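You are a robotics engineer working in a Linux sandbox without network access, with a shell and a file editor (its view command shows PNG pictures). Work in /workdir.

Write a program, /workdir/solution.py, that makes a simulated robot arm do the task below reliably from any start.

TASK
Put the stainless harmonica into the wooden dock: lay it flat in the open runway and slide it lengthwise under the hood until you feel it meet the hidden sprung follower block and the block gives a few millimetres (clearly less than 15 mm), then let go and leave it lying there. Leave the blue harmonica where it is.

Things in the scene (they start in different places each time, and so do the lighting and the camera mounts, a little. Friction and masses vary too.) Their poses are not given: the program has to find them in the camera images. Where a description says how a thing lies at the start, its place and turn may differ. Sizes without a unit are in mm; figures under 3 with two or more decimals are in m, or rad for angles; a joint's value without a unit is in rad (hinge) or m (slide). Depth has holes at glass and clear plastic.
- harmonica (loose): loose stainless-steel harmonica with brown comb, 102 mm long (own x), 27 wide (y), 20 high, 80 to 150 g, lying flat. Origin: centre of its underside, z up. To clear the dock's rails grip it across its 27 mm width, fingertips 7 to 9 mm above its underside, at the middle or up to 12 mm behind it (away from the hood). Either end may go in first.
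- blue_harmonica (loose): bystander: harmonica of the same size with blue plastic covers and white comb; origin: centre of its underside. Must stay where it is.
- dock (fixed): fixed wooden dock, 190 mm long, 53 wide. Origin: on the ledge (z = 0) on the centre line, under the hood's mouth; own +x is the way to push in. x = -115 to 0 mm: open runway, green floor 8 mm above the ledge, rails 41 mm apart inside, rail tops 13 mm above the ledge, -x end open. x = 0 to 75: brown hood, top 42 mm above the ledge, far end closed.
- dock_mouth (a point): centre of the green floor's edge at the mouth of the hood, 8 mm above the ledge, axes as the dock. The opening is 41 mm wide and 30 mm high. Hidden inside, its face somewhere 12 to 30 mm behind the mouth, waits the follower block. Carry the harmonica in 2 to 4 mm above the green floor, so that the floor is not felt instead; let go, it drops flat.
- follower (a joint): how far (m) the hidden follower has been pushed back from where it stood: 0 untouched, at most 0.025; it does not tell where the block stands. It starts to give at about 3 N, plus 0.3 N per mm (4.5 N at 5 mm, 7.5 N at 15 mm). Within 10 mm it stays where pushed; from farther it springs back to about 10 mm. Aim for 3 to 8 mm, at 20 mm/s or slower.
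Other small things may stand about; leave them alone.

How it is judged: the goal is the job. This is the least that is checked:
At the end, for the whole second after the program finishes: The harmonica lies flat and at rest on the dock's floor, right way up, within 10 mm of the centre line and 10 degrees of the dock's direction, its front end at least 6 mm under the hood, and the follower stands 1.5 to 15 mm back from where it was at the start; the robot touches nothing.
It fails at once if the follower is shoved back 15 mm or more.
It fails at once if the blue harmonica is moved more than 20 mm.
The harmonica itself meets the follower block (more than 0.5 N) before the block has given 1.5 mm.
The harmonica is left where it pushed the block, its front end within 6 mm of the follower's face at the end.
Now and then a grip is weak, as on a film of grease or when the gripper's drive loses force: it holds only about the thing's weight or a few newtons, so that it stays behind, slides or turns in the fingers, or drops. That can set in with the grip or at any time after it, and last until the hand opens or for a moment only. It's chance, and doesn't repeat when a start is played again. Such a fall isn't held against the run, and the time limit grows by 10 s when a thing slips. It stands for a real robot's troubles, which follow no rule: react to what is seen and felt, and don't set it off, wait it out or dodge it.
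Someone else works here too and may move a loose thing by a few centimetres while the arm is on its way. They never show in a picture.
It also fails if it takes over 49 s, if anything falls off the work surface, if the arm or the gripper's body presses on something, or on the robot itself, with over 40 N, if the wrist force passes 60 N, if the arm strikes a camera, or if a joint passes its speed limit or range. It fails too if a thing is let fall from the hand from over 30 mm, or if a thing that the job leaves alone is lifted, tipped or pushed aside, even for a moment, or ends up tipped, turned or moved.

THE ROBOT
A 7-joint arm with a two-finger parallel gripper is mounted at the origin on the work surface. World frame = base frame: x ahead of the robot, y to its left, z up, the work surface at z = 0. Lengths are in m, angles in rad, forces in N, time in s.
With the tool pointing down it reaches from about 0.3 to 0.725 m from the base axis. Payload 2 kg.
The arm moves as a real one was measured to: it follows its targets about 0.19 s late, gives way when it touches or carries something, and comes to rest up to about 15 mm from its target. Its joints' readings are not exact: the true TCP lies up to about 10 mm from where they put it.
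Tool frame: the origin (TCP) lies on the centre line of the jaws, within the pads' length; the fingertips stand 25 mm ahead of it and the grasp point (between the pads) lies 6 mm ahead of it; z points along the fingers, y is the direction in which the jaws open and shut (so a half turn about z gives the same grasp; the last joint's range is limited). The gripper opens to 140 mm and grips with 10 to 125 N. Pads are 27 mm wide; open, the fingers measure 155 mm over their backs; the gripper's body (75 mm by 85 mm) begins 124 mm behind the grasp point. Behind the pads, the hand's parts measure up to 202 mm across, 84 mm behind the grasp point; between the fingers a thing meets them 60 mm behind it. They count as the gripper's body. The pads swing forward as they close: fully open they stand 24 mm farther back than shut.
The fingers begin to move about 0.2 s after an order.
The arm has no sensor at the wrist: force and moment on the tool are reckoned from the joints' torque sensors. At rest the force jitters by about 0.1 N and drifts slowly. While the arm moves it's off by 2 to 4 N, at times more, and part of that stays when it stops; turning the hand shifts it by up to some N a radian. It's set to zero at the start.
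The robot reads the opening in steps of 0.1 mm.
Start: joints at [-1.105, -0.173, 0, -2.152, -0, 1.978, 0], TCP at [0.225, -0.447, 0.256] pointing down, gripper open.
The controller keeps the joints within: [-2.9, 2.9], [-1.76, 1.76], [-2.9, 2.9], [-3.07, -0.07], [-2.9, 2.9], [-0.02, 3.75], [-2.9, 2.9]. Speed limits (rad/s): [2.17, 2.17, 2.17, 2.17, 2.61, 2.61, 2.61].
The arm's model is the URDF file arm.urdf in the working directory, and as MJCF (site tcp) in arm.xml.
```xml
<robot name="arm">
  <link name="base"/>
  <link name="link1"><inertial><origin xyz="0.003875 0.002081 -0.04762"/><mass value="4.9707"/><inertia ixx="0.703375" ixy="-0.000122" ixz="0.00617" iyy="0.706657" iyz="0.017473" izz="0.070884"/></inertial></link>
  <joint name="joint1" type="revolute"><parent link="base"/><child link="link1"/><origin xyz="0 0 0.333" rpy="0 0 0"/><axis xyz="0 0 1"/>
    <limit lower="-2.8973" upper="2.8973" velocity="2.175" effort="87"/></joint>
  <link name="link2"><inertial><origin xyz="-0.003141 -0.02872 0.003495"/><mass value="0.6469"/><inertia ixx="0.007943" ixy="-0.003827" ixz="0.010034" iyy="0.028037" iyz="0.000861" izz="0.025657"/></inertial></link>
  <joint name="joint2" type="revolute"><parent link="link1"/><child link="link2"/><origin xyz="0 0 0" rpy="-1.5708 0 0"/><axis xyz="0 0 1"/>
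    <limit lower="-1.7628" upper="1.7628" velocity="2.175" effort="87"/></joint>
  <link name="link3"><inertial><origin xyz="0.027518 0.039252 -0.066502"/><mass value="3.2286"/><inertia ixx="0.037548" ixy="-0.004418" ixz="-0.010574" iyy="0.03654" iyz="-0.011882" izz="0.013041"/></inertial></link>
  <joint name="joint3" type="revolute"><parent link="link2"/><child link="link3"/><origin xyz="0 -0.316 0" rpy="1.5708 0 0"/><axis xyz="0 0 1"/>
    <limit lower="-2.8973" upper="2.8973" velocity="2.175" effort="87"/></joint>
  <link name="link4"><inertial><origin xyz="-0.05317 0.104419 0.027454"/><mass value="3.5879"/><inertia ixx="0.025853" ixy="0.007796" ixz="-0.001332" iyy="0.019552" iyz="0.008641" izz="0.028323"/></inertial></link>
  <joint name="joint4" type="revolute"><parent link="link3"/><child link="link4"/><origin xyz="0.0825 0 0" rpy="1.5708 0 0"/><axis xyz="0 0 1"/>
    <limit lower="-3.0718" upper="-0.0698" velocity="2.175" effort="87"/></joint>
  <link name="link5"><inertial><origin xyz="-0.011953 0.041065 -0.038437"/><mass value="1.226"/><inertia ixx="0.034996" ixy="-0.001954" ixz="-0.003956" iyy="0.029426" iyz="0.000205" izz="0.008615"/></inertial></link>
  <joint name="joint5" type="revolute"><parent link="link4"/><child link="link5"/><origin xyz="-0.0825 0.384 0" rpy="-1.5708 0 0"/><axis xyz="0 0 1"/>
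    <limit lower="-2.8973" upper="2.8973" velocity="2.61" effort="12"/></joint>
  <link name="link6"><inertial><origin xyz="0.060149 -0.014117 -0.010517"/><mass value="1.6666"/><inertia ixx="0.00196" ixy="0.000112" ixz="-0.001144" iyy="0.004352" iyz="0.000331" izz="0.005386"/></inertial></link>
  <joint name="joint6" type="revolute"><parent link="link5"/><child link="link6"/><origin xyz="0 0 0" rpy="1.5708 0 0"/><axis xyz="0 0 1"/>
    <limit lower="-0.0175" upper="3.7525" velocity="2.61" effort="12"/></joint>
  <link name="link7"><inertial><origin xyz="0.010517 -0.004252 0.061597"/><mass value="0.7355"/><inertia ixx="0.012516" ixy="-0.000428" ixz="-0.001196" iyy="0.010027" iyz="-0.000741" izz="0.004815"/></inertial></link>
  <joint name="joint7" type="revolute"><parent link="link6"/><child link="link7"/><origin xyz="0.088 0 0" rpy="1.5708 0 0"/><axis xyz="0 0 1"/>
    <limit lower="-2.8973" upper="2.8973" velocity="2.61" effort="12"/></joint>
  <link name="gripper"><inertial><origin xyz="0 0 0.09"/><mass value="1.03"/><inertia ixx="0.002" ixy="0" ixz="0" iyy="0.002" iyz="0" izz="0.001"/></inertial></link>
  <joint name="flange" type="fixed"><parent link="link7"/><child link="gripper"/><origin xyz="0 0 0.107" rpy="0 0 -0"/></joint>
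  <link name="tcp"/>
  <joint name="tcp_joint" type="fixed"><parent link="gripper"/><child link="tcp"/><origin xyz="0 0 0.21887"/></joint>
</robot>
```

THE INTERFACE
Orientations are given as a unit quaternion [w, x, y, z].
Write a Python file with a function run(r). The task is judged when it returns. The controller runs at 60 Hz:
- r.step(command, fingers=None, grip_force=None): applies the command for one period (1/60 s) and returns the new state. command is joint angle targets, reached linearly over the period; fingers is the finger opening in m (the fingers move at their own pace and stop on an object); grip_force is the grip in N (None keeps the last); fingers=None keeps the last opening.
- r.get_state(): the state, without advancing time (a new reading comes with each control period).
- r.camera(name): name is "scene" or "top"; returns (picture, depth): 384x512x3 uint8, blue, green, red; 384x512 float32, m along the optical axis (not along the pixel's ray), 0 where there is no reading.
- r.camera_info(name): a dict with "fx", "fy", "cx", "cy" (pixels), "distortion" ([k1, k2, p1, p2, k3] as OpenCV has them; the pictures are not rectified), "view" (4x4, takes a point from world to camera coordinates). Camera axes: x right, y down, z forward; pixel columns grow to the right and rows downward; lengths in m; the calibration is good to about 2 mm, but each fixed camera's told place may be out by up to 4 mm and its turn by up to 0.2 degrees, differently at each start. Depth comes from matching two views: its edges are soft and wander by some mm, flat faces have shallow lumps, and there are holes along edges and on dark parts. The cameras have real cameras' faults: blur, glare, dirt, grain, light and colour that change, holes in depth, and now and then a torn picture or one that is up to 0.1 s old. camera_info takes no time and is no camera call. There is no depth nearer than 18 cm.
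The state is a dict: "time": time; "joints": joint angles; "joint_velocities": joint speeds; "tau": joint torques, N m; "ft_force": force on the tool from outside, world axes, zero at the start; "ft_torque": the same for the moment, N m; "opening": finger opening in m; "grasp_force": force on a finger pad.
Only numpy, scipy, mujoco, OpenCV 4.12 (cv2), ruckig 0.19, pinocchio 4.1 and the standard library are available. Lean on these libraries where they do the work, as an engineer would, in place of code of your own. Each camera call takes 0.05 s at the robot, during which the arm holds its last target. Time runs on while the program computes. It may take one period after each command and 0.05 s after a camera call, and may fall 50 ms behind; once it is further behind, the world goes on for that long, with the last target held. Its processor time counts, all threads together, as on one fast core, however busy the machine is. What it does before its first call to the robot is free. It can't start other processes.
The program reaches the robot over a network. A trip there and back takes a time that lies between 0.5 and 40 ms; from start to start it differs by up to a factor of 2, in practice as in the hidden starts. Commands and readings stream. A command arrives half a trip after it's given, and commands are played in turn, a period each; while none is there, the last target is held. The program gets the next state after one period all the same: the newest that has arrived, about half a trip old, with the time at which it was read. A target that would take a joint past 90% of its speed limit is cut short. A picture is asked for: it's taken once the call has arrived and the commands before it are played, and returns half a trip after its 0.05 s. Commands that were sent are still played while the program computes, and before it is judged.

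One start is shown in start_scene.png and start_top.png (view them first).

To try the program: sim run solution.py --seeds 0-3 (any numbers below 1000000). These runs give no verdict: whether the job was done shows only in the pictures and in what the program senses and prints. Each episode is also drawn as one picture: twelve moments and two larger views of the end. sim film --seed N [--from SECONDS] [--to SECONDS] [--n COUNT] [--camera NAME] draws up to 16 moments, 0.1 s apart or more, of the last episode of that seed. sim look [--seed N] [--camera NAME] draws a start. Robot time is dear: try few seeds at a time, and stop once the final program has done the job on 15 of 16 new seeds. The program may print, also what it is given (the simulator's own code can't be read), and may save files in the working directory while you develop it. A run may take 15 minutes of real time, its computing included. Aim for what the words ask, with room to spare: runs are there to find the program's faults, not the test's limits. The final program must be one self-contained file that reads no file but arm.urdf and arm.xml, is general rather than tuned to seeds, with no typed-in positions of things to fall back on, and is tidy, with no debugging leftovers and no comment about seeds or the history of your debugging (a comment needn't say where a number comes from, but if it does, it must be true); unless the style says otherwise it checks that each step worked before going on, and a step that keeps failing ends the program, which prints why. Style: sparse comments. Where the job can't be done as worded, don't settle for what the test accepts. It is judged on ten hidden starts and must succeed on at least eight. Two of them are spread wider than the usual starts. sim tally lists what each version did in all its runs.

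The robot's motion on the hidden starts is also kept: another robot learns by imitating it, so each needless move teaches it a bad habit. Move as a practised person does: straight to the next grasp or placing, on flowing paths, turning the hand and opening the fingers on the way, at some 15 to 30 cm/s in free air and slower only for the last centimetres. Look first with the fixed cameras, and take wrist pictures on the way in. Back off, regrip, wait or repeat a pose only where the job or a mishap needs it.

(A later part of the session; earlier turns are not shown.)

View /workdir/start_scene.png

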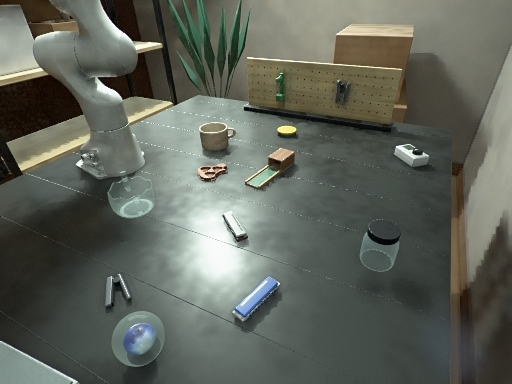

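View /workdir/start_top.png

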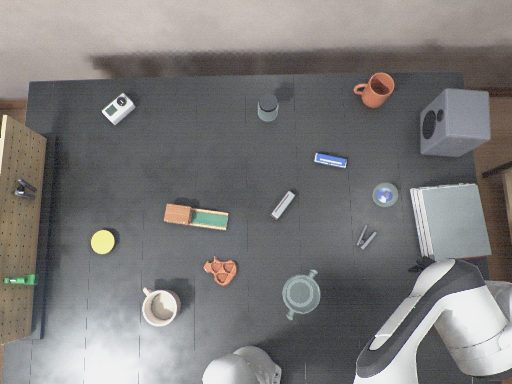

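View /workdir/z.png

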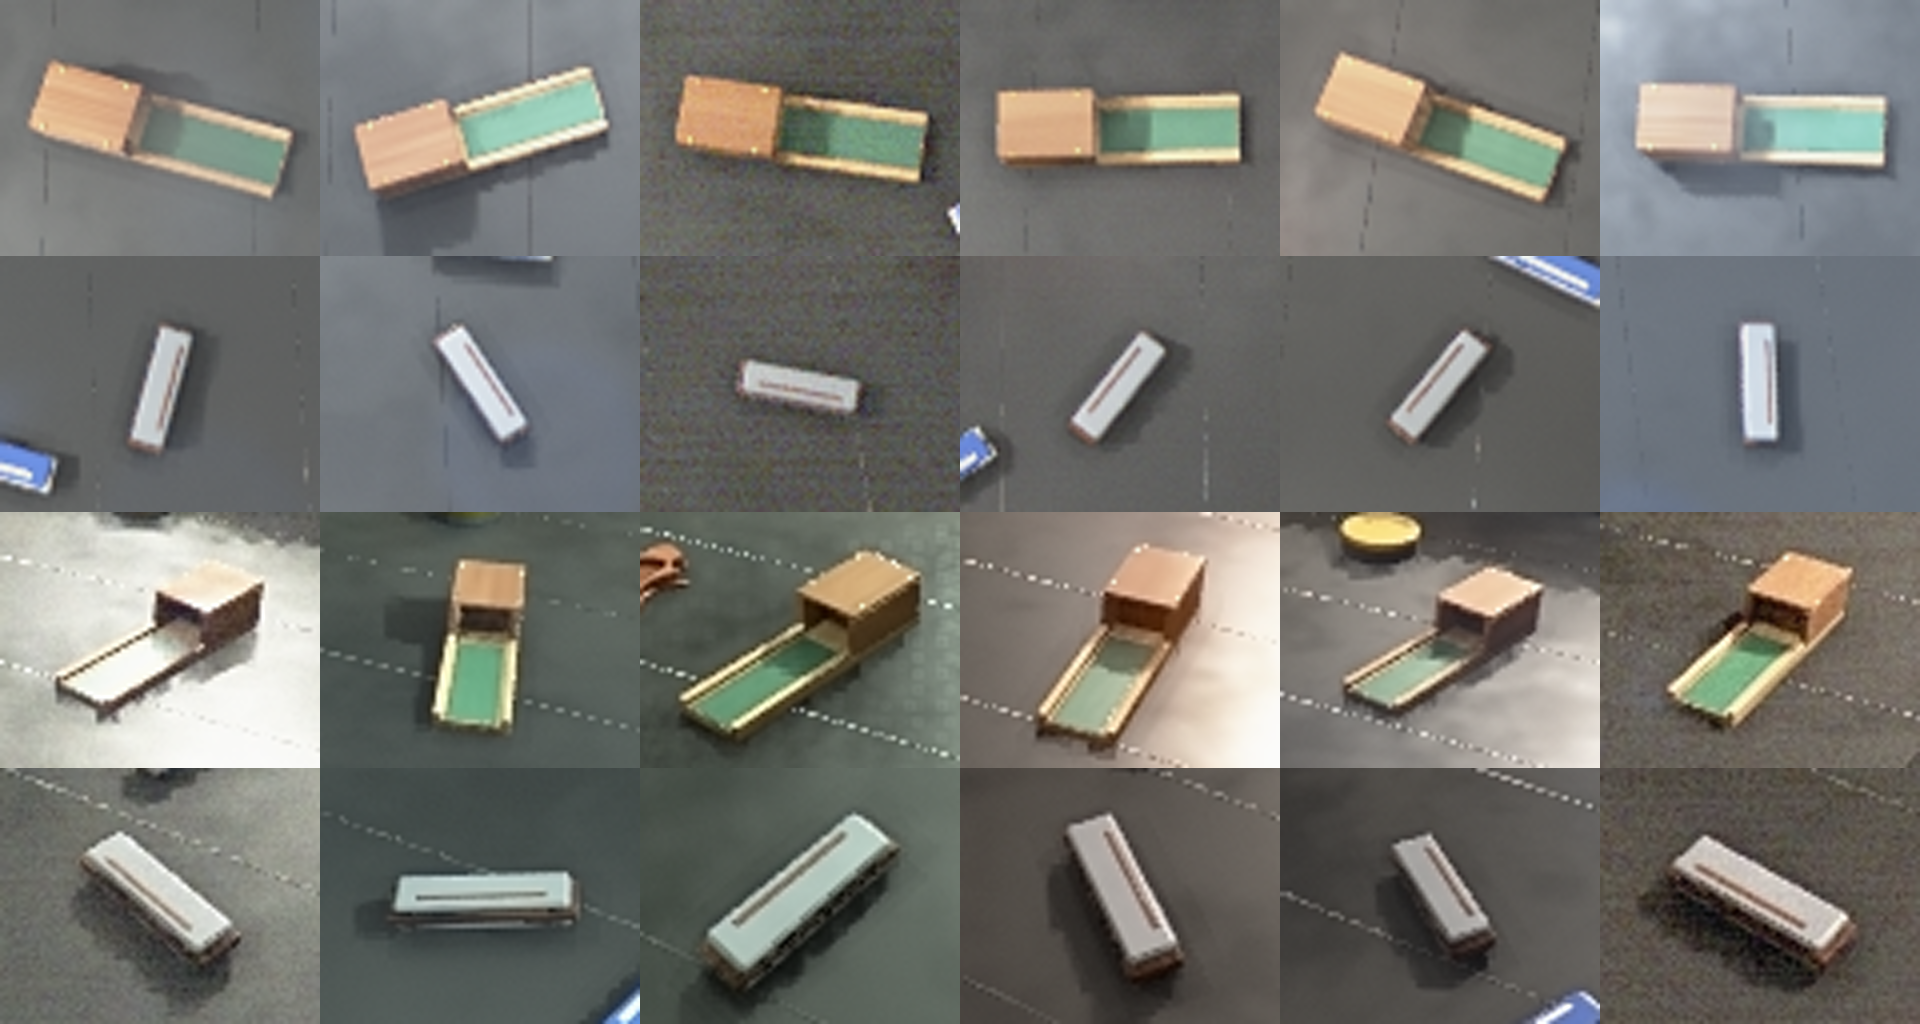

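```bash
cd /workdir; cat > exp1.py <<'E'
import numpy as np, pickle, cv2, pinocchio as pin, time
M=pin.buildModelFromUrdf('arm.urdf'); D=M.createData(); F=M.getFrameId('tcp')
def fk(q):
    pin.framesForwardKinematics(M,D,np.asarray(q)); T=D.oMf[F]; return T.translation.copy(),T.rotation.copy()
def down(y): 
    c,s=np.cos(y),np.sin(y); return np.array([[c,s,0],[s,-c,0],[0,0,-1.]])
def ik(q,p,y):
    q=q.copy()
    for _ in range(4):
        a,R=fk(q); e=np.r_[p-a,pin.log3(down(y)@R.T)]
        J=pin.computeFrameJacobian(M,D,q,F,pin.LOCAL_WORLD_ALIGNED); J[:,2]=0
        q+=J.T@np.linalg.solve(J@J.T+1e-6*np.eye(6),e)
    return q
def cloud(info,dep):
    u,v=np.meshgrid(np.arange(512.),np.arange(384.))
    p=np.dstack([(u-info['cx'])/info['fx'],(v-info['cy'])/info['fy']])
    P=np.dstack([p*dep[...,None],dep]); T=np.linalg.inv(info['view'])
    return P@T[:3,:3].T+T[:3,3]
def detect(info,im,dep):
    P=cloud(info,dep); h=cv2.blur(P[...,2],(3,3)); m=(dep>0)&(abs(h)<.012); h-=np.median(h[m])
    h=cv2.medianBlur(np.where(dep>0,P[...,2]-np.median(P[...,2][m]),0).astype('f4'),3)
    n,l=cv2.connectedComponents((h>.012).astype('u1')); H=None
    for i in range(1,n):
        k=(l==i)&(dep>0)
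        if not 120<k.sum()<450: continue
        (c,s,a)=cv2.minAreaRect(P[k][:,:2].astype('f4')); col=im[k].mean(0)
        if .09<max(s)<.12 and min(s)<.04 and col[0]<1.25*col[2]:
            X=P[k][:,:2]; v=np.linalg.svd(X-X.mean(0),full_matrices=False)[2][0]; H=(*X.mean(0),np.arctan2(v[1],v[0]))
    f=cv2.blur(im.astype('f4'),(3,3)); g=(f[...,1]-f[...,2]>20)&(f[...,1]-f[...,0]>8)&(h<.02)&(dep>0)&(h>-.01)
    n,l,st,_=cv2.connectedComponentsWithStats(g.astype('u1')); k=l==1+np.argmax(st[1:,4]); X=P[k][:,:2]
    v=np.linalg.svd(X-X.mean(0),full_matrices=False)[2][0]; v*=np.sign(v[1])
    return H,(*(X.mean(0)+v*.0575),np.arctan2(v[1],v[0]))
def run(r):
    info={n:r.camera_info(n) for n in('scene','top')}; log=[]; pics=[]
    s=r.get_state(); q=s['joints'].copy()
    def snap(tag):
        pics.append((tag,r.get_state(),{n:r.camera(n) for n in info}))
    snap('start'); H,K=detect(info['top'],*pics[0][2]['top']); print(H,K)
    p,R=fk(q); cur=np.r_[p,np.arctan2(R[1,0],R[0,0])]; print(cur)
    def go(x,T,tag,lin=False,**kw):
        nonlocal q,cur
        x=np.array(x,float); n=int(T*60); a=cur.copy()
        for i in range(1,n+1):
            u=i/n; u=u if lin else u**3*(10-15*u+6*u*u); cur=a+(x-a)*u; q=ik(q,cur[:3],cur[3])
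            log.append((tag,q.copy(),cur.copy(),r.step(q,**kw)))
    def wait(T,tag='w',**kw): go(cur,T,tag,**kw)
    dy=K[2]-np.pi
    hy=dy+(H[2]-dy+np.pi/2)%np.pi-np.pi/2
    go([H[0],H[1],.085,hy],2.5,'hover',fingers=.07); wait(1); snap('hover')
    go([H[0],H[1],.04,hy],1,'down'); wait(1); snap('down')
    e=cur[:3]-fk(r.get_state()['joints'])[0]; print(e)
    go([H[0],H[1],.033+e[2],hy],.5,'down'); wait(.5)
    wait(1.2,'close',fingers=0.,grip_force=40); snap('grip')
    go([H[0],H[1],.1,hy],1,'lift'); wait(.5); snap('lift')
    u=np.array([np.cos(K[2]),np.sin(K[2])])
    go([*(K[:2]-u*.1),.1,dy],2,'carry'); wait(1); snap('carry')
    go([*(K[:2]-u*.12),.065,dy],1,'low'); wait(1); snap('low')
    go([*(K[:2]-u*.07),.065,dy],3.3,'slow',lin=True); wait(1); snap('slow')
    go([*(K[:2]-u*.07),.09,dy],1.6,'up',lin=True); wait(1)
    go([*(K[:2]-u*.07),.035,dy],3.6,'touch',lin=True); wait(1); snap('touch')
    wait(1,'open',fingers=.06); snap('open')
    go([*(K[:2]-u*.07),.12,dy],1,'up'); wait(.5); snap('end')
    pickle.dump(dict(info=info,log=log,pics=pics,H=H,K=K),open(f'data/e1_{H[0]:.3f}.pkl','wb'))
E
python - <<'E'
import pickle,exp1
for i in range(6):
    d=pickle.load(open(f'data/s{i}.pkl','rb')); print(exp1.detect(d['info']['top'],*d['top'][0]))
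E
sim run exp1.py --seeds 3-4; ls data pics
```

```text
((np.float64(0.5320100686897428), np.float64(-0.21366533086282175), np.float64(2.823621920846686)), (np.float64(0.5206468946152327), np.float64(0.2365882244032564), np.float64(1.266623960748512)))
((np.float64(0.4906920624838791), np.float64(-0.1865369135193291), np.float64(-2.657116373415916)), (np.float64(0.5702345074825789), np.float64(0.2245529081080237), np.float64(1.8389425476845258)))
((np.float64(0.6555054827065784), np.float64(-0.2824298260477087), np.float64(1.2752007541615982)), (np.float64(0.4806039507377266), np.float64(0.059020172729345496), np.float64(1.3261230119102305)))
((np.float64(0.5778834710117049), np.float64(-0.25824422288649745), np.float64(2.4722631459707345)), (np.float64(0.5760493787786107), np.float64(0.10158069355673449), np.float64(1.6339527272062544)))
((np.float64(0.48380224415007106), np.float64(-0.1320302217094987), np.float64(2.5023813729716666)), (np.float64(0.5418244058454124), np.float64(0.2781262148244028), np.float64(1.3210991618972083)))
(None, (np.float64(0.6047539313890632), np.float64(0.19361431030518483), np.float64(1.4028682812072202)))
seed 3: ran (31.38 s, 0.12 s of it while the program computed)
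  peaks (forces smoothed over 0.04 s; joint_speed as a share of its limit): {'wrist_N': 10.9, 'joint_speed': 0.47}; upsets: ['harmonica was moved 25 mm at 1.6 s']
  printed:
    (np.float64(0.5802054476299757), np.float64(-0.2601325863144717), np.float64(2.507065866066238)) (np.float64(0.5769055300069198), np.float64(0.10241718565019114), np.float64(1.607969656709834))
    [ 0.22462819 -0.44683315  0.25595928 -1.10500507]
    [ 0.00385693 -0.00153662  0.00106924]
seed 4: ran (31.22 s, 0.2 s of it while the program computed)
  peaks (forces smoothed over 0.04 s; joint_speed as a share of its limit): {'wrist_N': 11.51, 'joint_speed': 0.65}
  printed:
    (np.float64(0.4806771367625249), np.float64(-0.12920882307499684), np.float64(2.5352184263303217)) (np.float64(0.5421619021777746), np.float64(0.276420172214938), np.float64(1.3077331011015079))
    [ 0.22462898 -0.44683518  0.2559614  -1.10498096]
    [0.00264468 0.00015076 0.00020364]
seed 3 drawn, picture: /workdir/pics/film_8_3.png
seed 4 drawn, picture: /workdir/pics/film_8_4.png
2 run
data:
e1_0.481.pkl
e1_0.580.pkl
s0.pkl
s1.pkl
s2.pkl
s3.pkl
s4.pkl
s5.pkl

pics:
film_8_3.png
film_8_4.png
```

View /workdir/pics/film_8_4.png

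```bash
cd /workdir; cat > v4.py <<'E'
import pickle,cv2,numpy as np,sys
from exp1 import fk
d=pickle.load(open(sys.argv[1],'rb'))
rows=[]
for n in('top','scene'):
    I=d['info'][n]; row=[];row2=[]
    for tag,s,p in d['pics']:
        if tag not in('hover','down','grip','low','touch'): continue
        c=I['view']@np.r_[fk(s['joints'])[0],1]; x=int(c[0]/c[2]*I['fx']+I['cx']);y=int(c[1]/c[2]*I['fy']+I['cy'])-(20 if n=='scene' else 0)
        row.append(cv2.resize(p[n][0][y-48:y+48,x-48:x+48],None,fx=4,fy=4,interpolation=cv2.INTER_CUBIC))
        dep=p[n][1][y-48:y+48,x-48:x+48]; im=cv2.applyColorMap(np.clip((dep-c[2]+.15)/.3*255,0,255).astype('u1'),cv2.COLORMAP_TURBO); im[dep==0]=0
        row2.append(cv2.resize(im,None,fx=4,fy=4,interpolation=0))
    rows+=[np.hstack(row)]+([np.hstack(row2)] if n=='scene' else [])
cv2.imwrite(sys.argv[2],np.vstack(rows))
E
python v4.py data/e1_0.481.pkl z.png; python v4.py data/e1_0.580.pkl z2.png
```

View /workdir/z.png

View /workdir/z2.png

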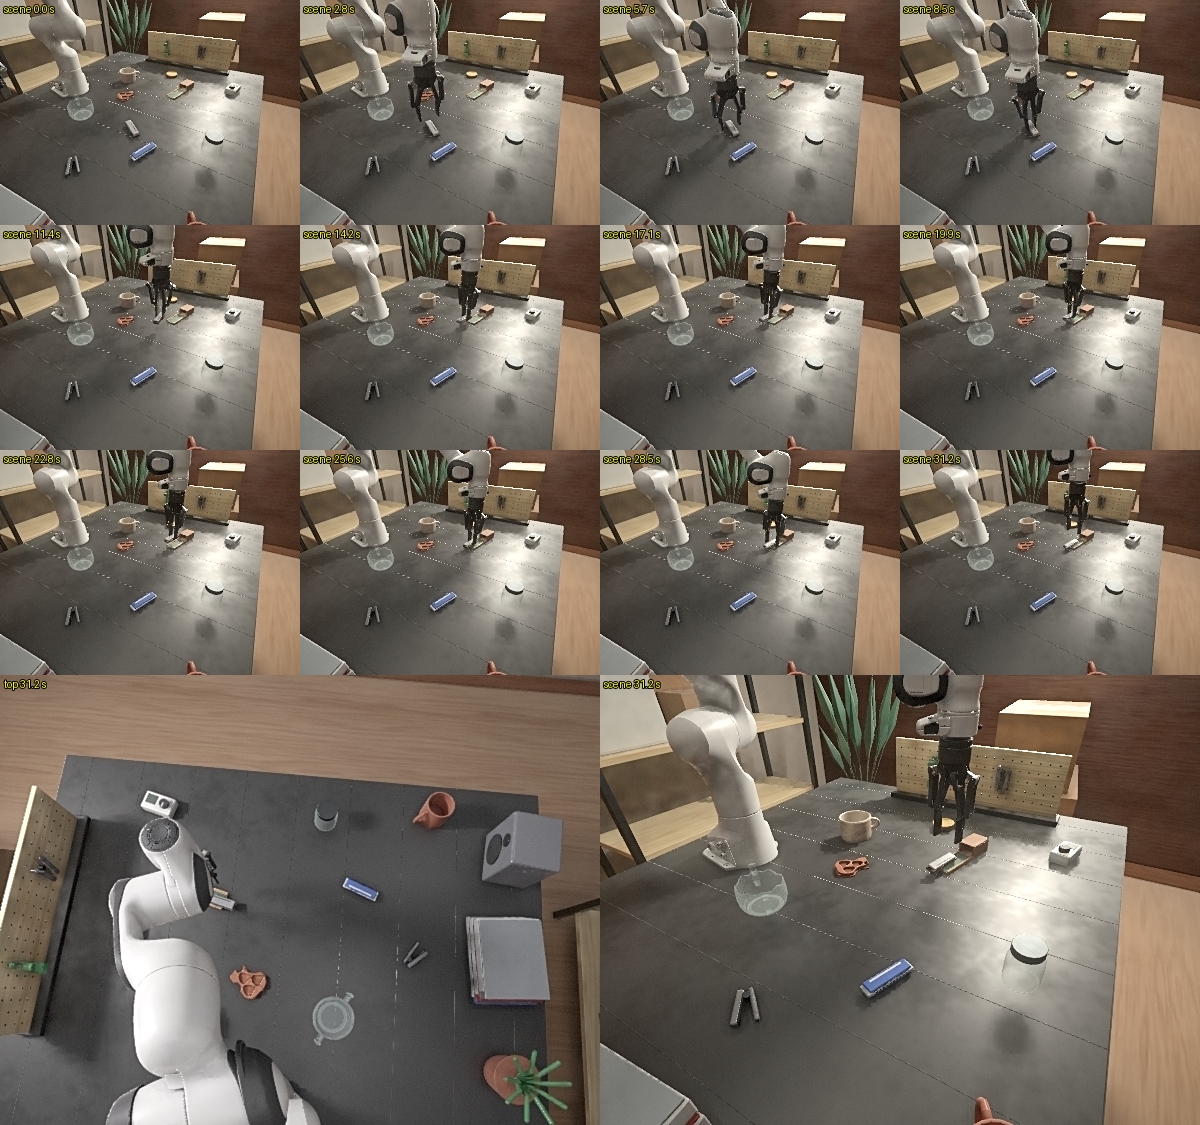

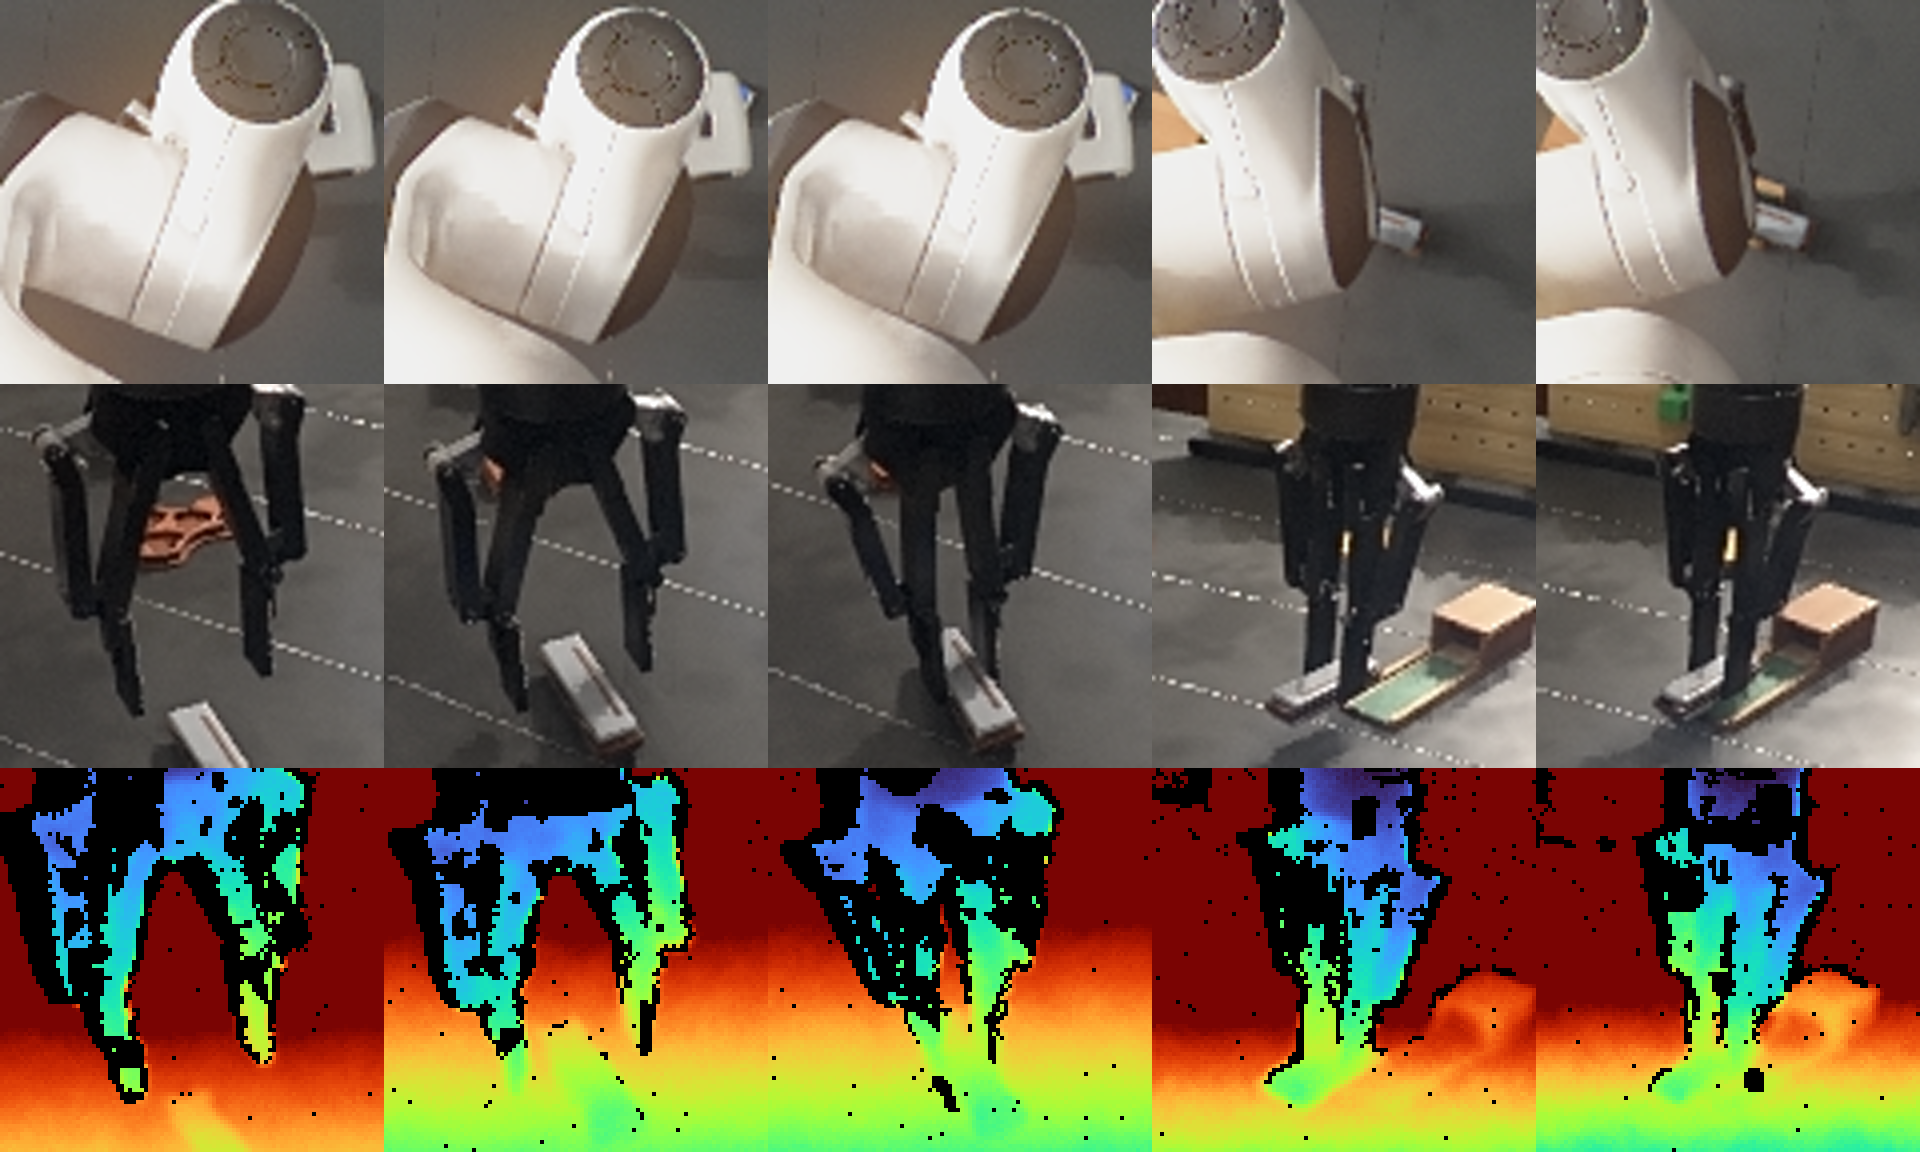

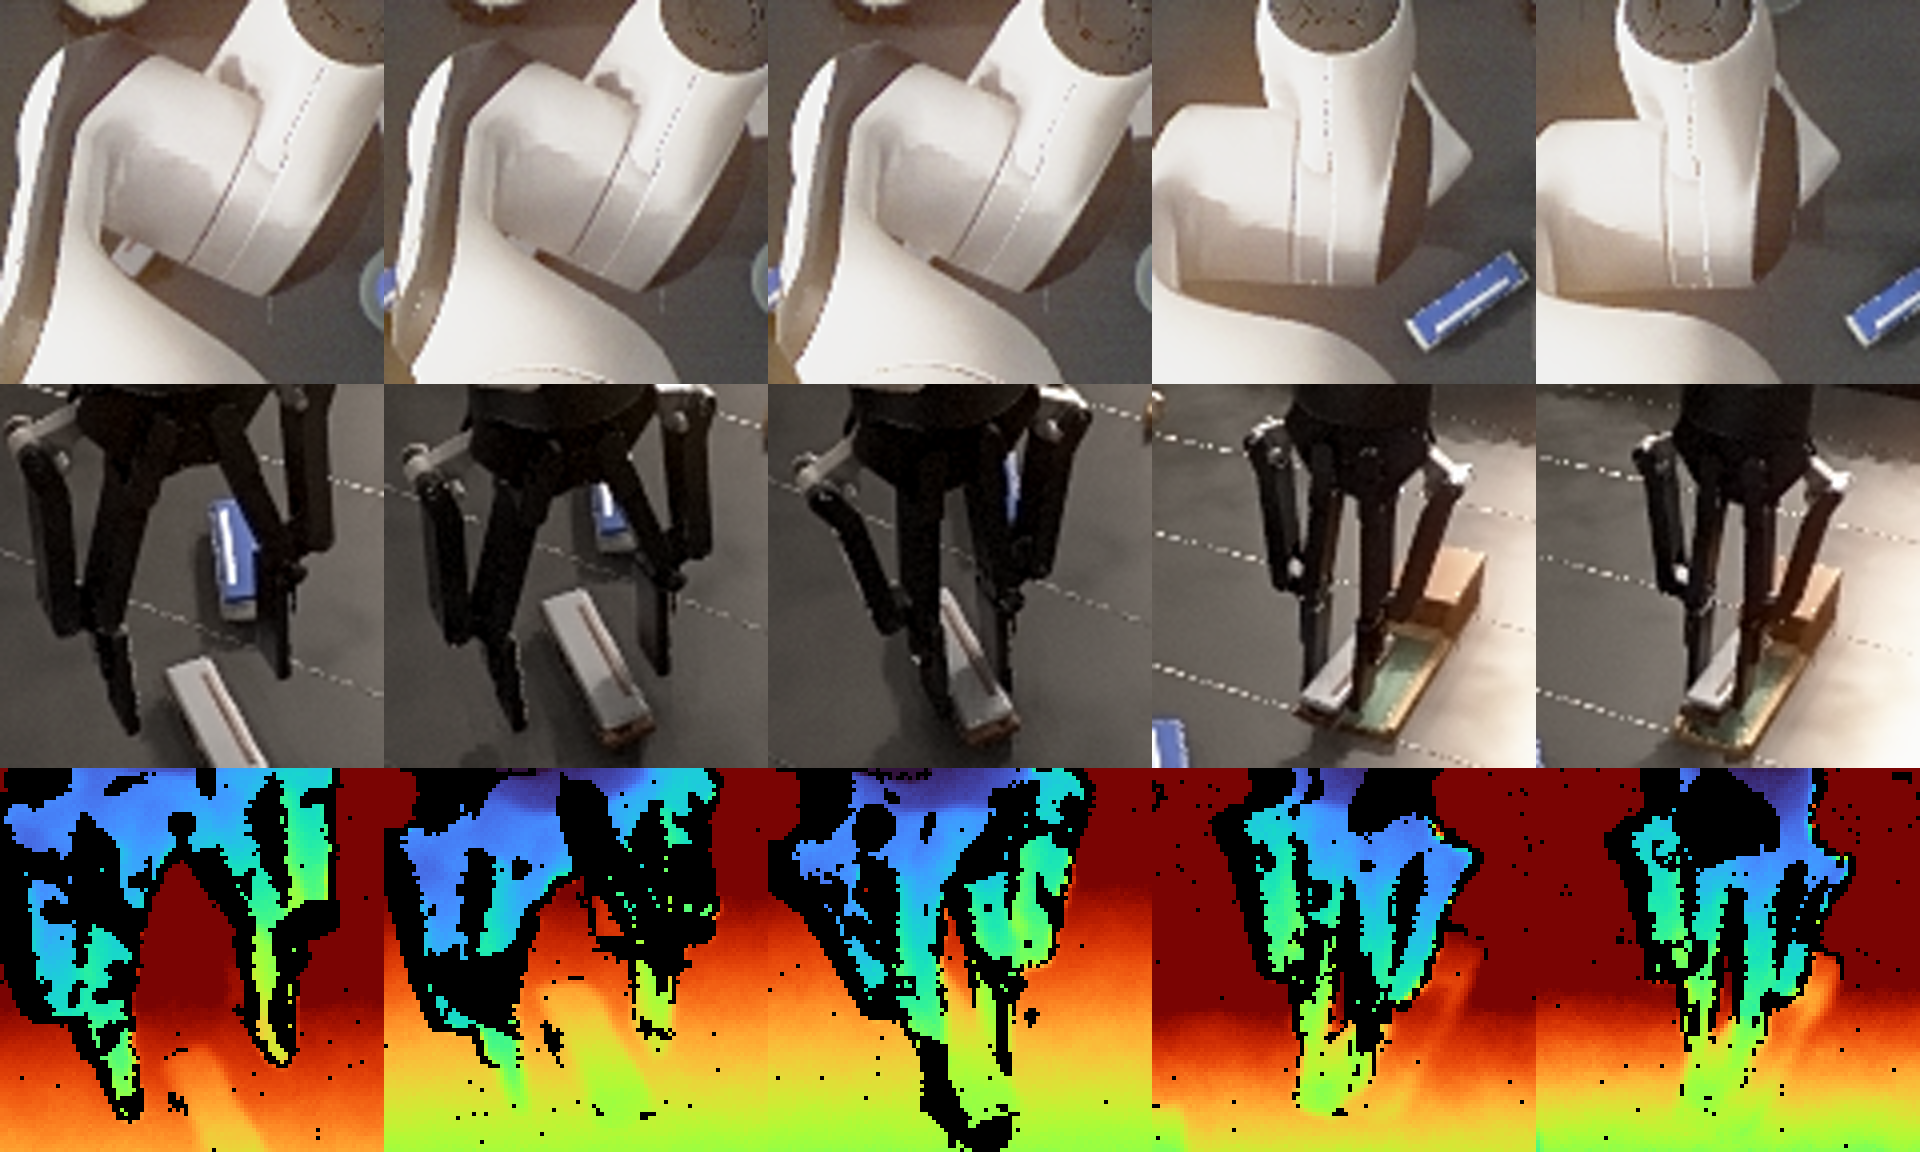

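```bash
cd /workdir; cat > plot.py <<'E'
import cv2,numpy as np
COL=[(0,0,220),(0,150,0),(220,0,0),(0,160,220),(200,0,200),(160,160,0),(0,0,0)]
def plot(t,panels,fn,marks=(),W=1700,Hh=230):
    out=[]
    for name,Y in panels:
        Y=np.asarray(Y,float).reshape(len(t),-1); im=np.full((Hh,W,3),255,'u1')
        lo,hi=np.nanmin(Y),np.nanmax(Y); hi+=1e-9
        X=lambda a:(60+(a-t[0])/(t[-1]-t[0])*(W-70)); Yf=lambda a:Hh-15-(a-lo)/(hi-lo)*(Hh-30)
        st=10**np.floor(np.log10((hi-lo)/2)); st*=2 if (hi-lo)/st>10 else 1
        for v in np.arange(np.ceil(lo/st)*st,hi,st):
            cv2.line(im,(60,int(Yf(v))),(W,int(Yf(v))),(220,220,220)); cv2.putText(im,f'{v:.3g}',(2,int(Yf(v))+4),0,.4,(0,0,0))
        for v in np.arange(np.ceil(t[0]),t[-1],1):
            cv2.line(im,(int(X(v)),0),(int(X(v)),Hh),(235,235,235)); cv2.putText(im,f'{v:.0f}',(int(X(v)),Hh-2),0,.4,(0,0,0))
        for v,s in marks: cv2.line(im,(int(X(v)),0),(int(X(v)),Hh),(150,150,150)); cv2.putText(im,s,(int(X(v))+2,24),0,.4,(0,0,0))
        for k in range(Y.shape[1]): cv2.polylines(im,[np.c_[X(t),Yf(Y[:,k])].astype('i4')],False,COL[k%7],1,cv2.LINE_AA)
        cv2.putText(im,name,(70,12),0,.5,(0,0,0)); out.append(im)
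    cv2.imwrite(fn,np.vstack(out))
E
cat > v5.py <<'E'
import pickle,numpy as np,sys,pinocchio as pin
from exp1 import fk,down
from plot import plot
d=pickle.load(open(sys.argv[1],'rb')); L=d['log']
t=np.array([l[3]['time'] for l in L]); P=np.array([fk(l[3]['joints'])[0] for l in L]); C=np.array([l[2][:3] for l in L])
er=np.array([pin.log3(fk(l[3]['joints'])[1]@down(l[2][3]).T) for l in L])
g=lambda k:np.array([l[3][k] for l in L])
marks=[(t[i],L[i][0]) for i in range(len(L)) if i==0 or L[i][0]!=L[i-1][0]]
plot(t,[('pos err mm',np.clip((P-C)*1e3,-20,20)),('rot err deg',np.clip(np.degrees(er),-4,4)),('q err mrad',np.clip(1e3*(g('joints')-[l[1] for l in L]),-40,40)),('F',g('ft_force')),('T',g('ft_torque')),('open,grip',np.c_[g('opening')*1e3,g('grasp_force')])],sys.argv[2],marks)
print(g('opening')[-300],g('grasp_force')[-300])
E
python v5.py data/e1_0.481.pkl z.png; python v5.py data/e1_0.580.pkl z2.png
```

View /workdir/z.png

View /workdir/z2.png

```text
0.02472 41.09166920185089
0.024926 40.504435626471604
```

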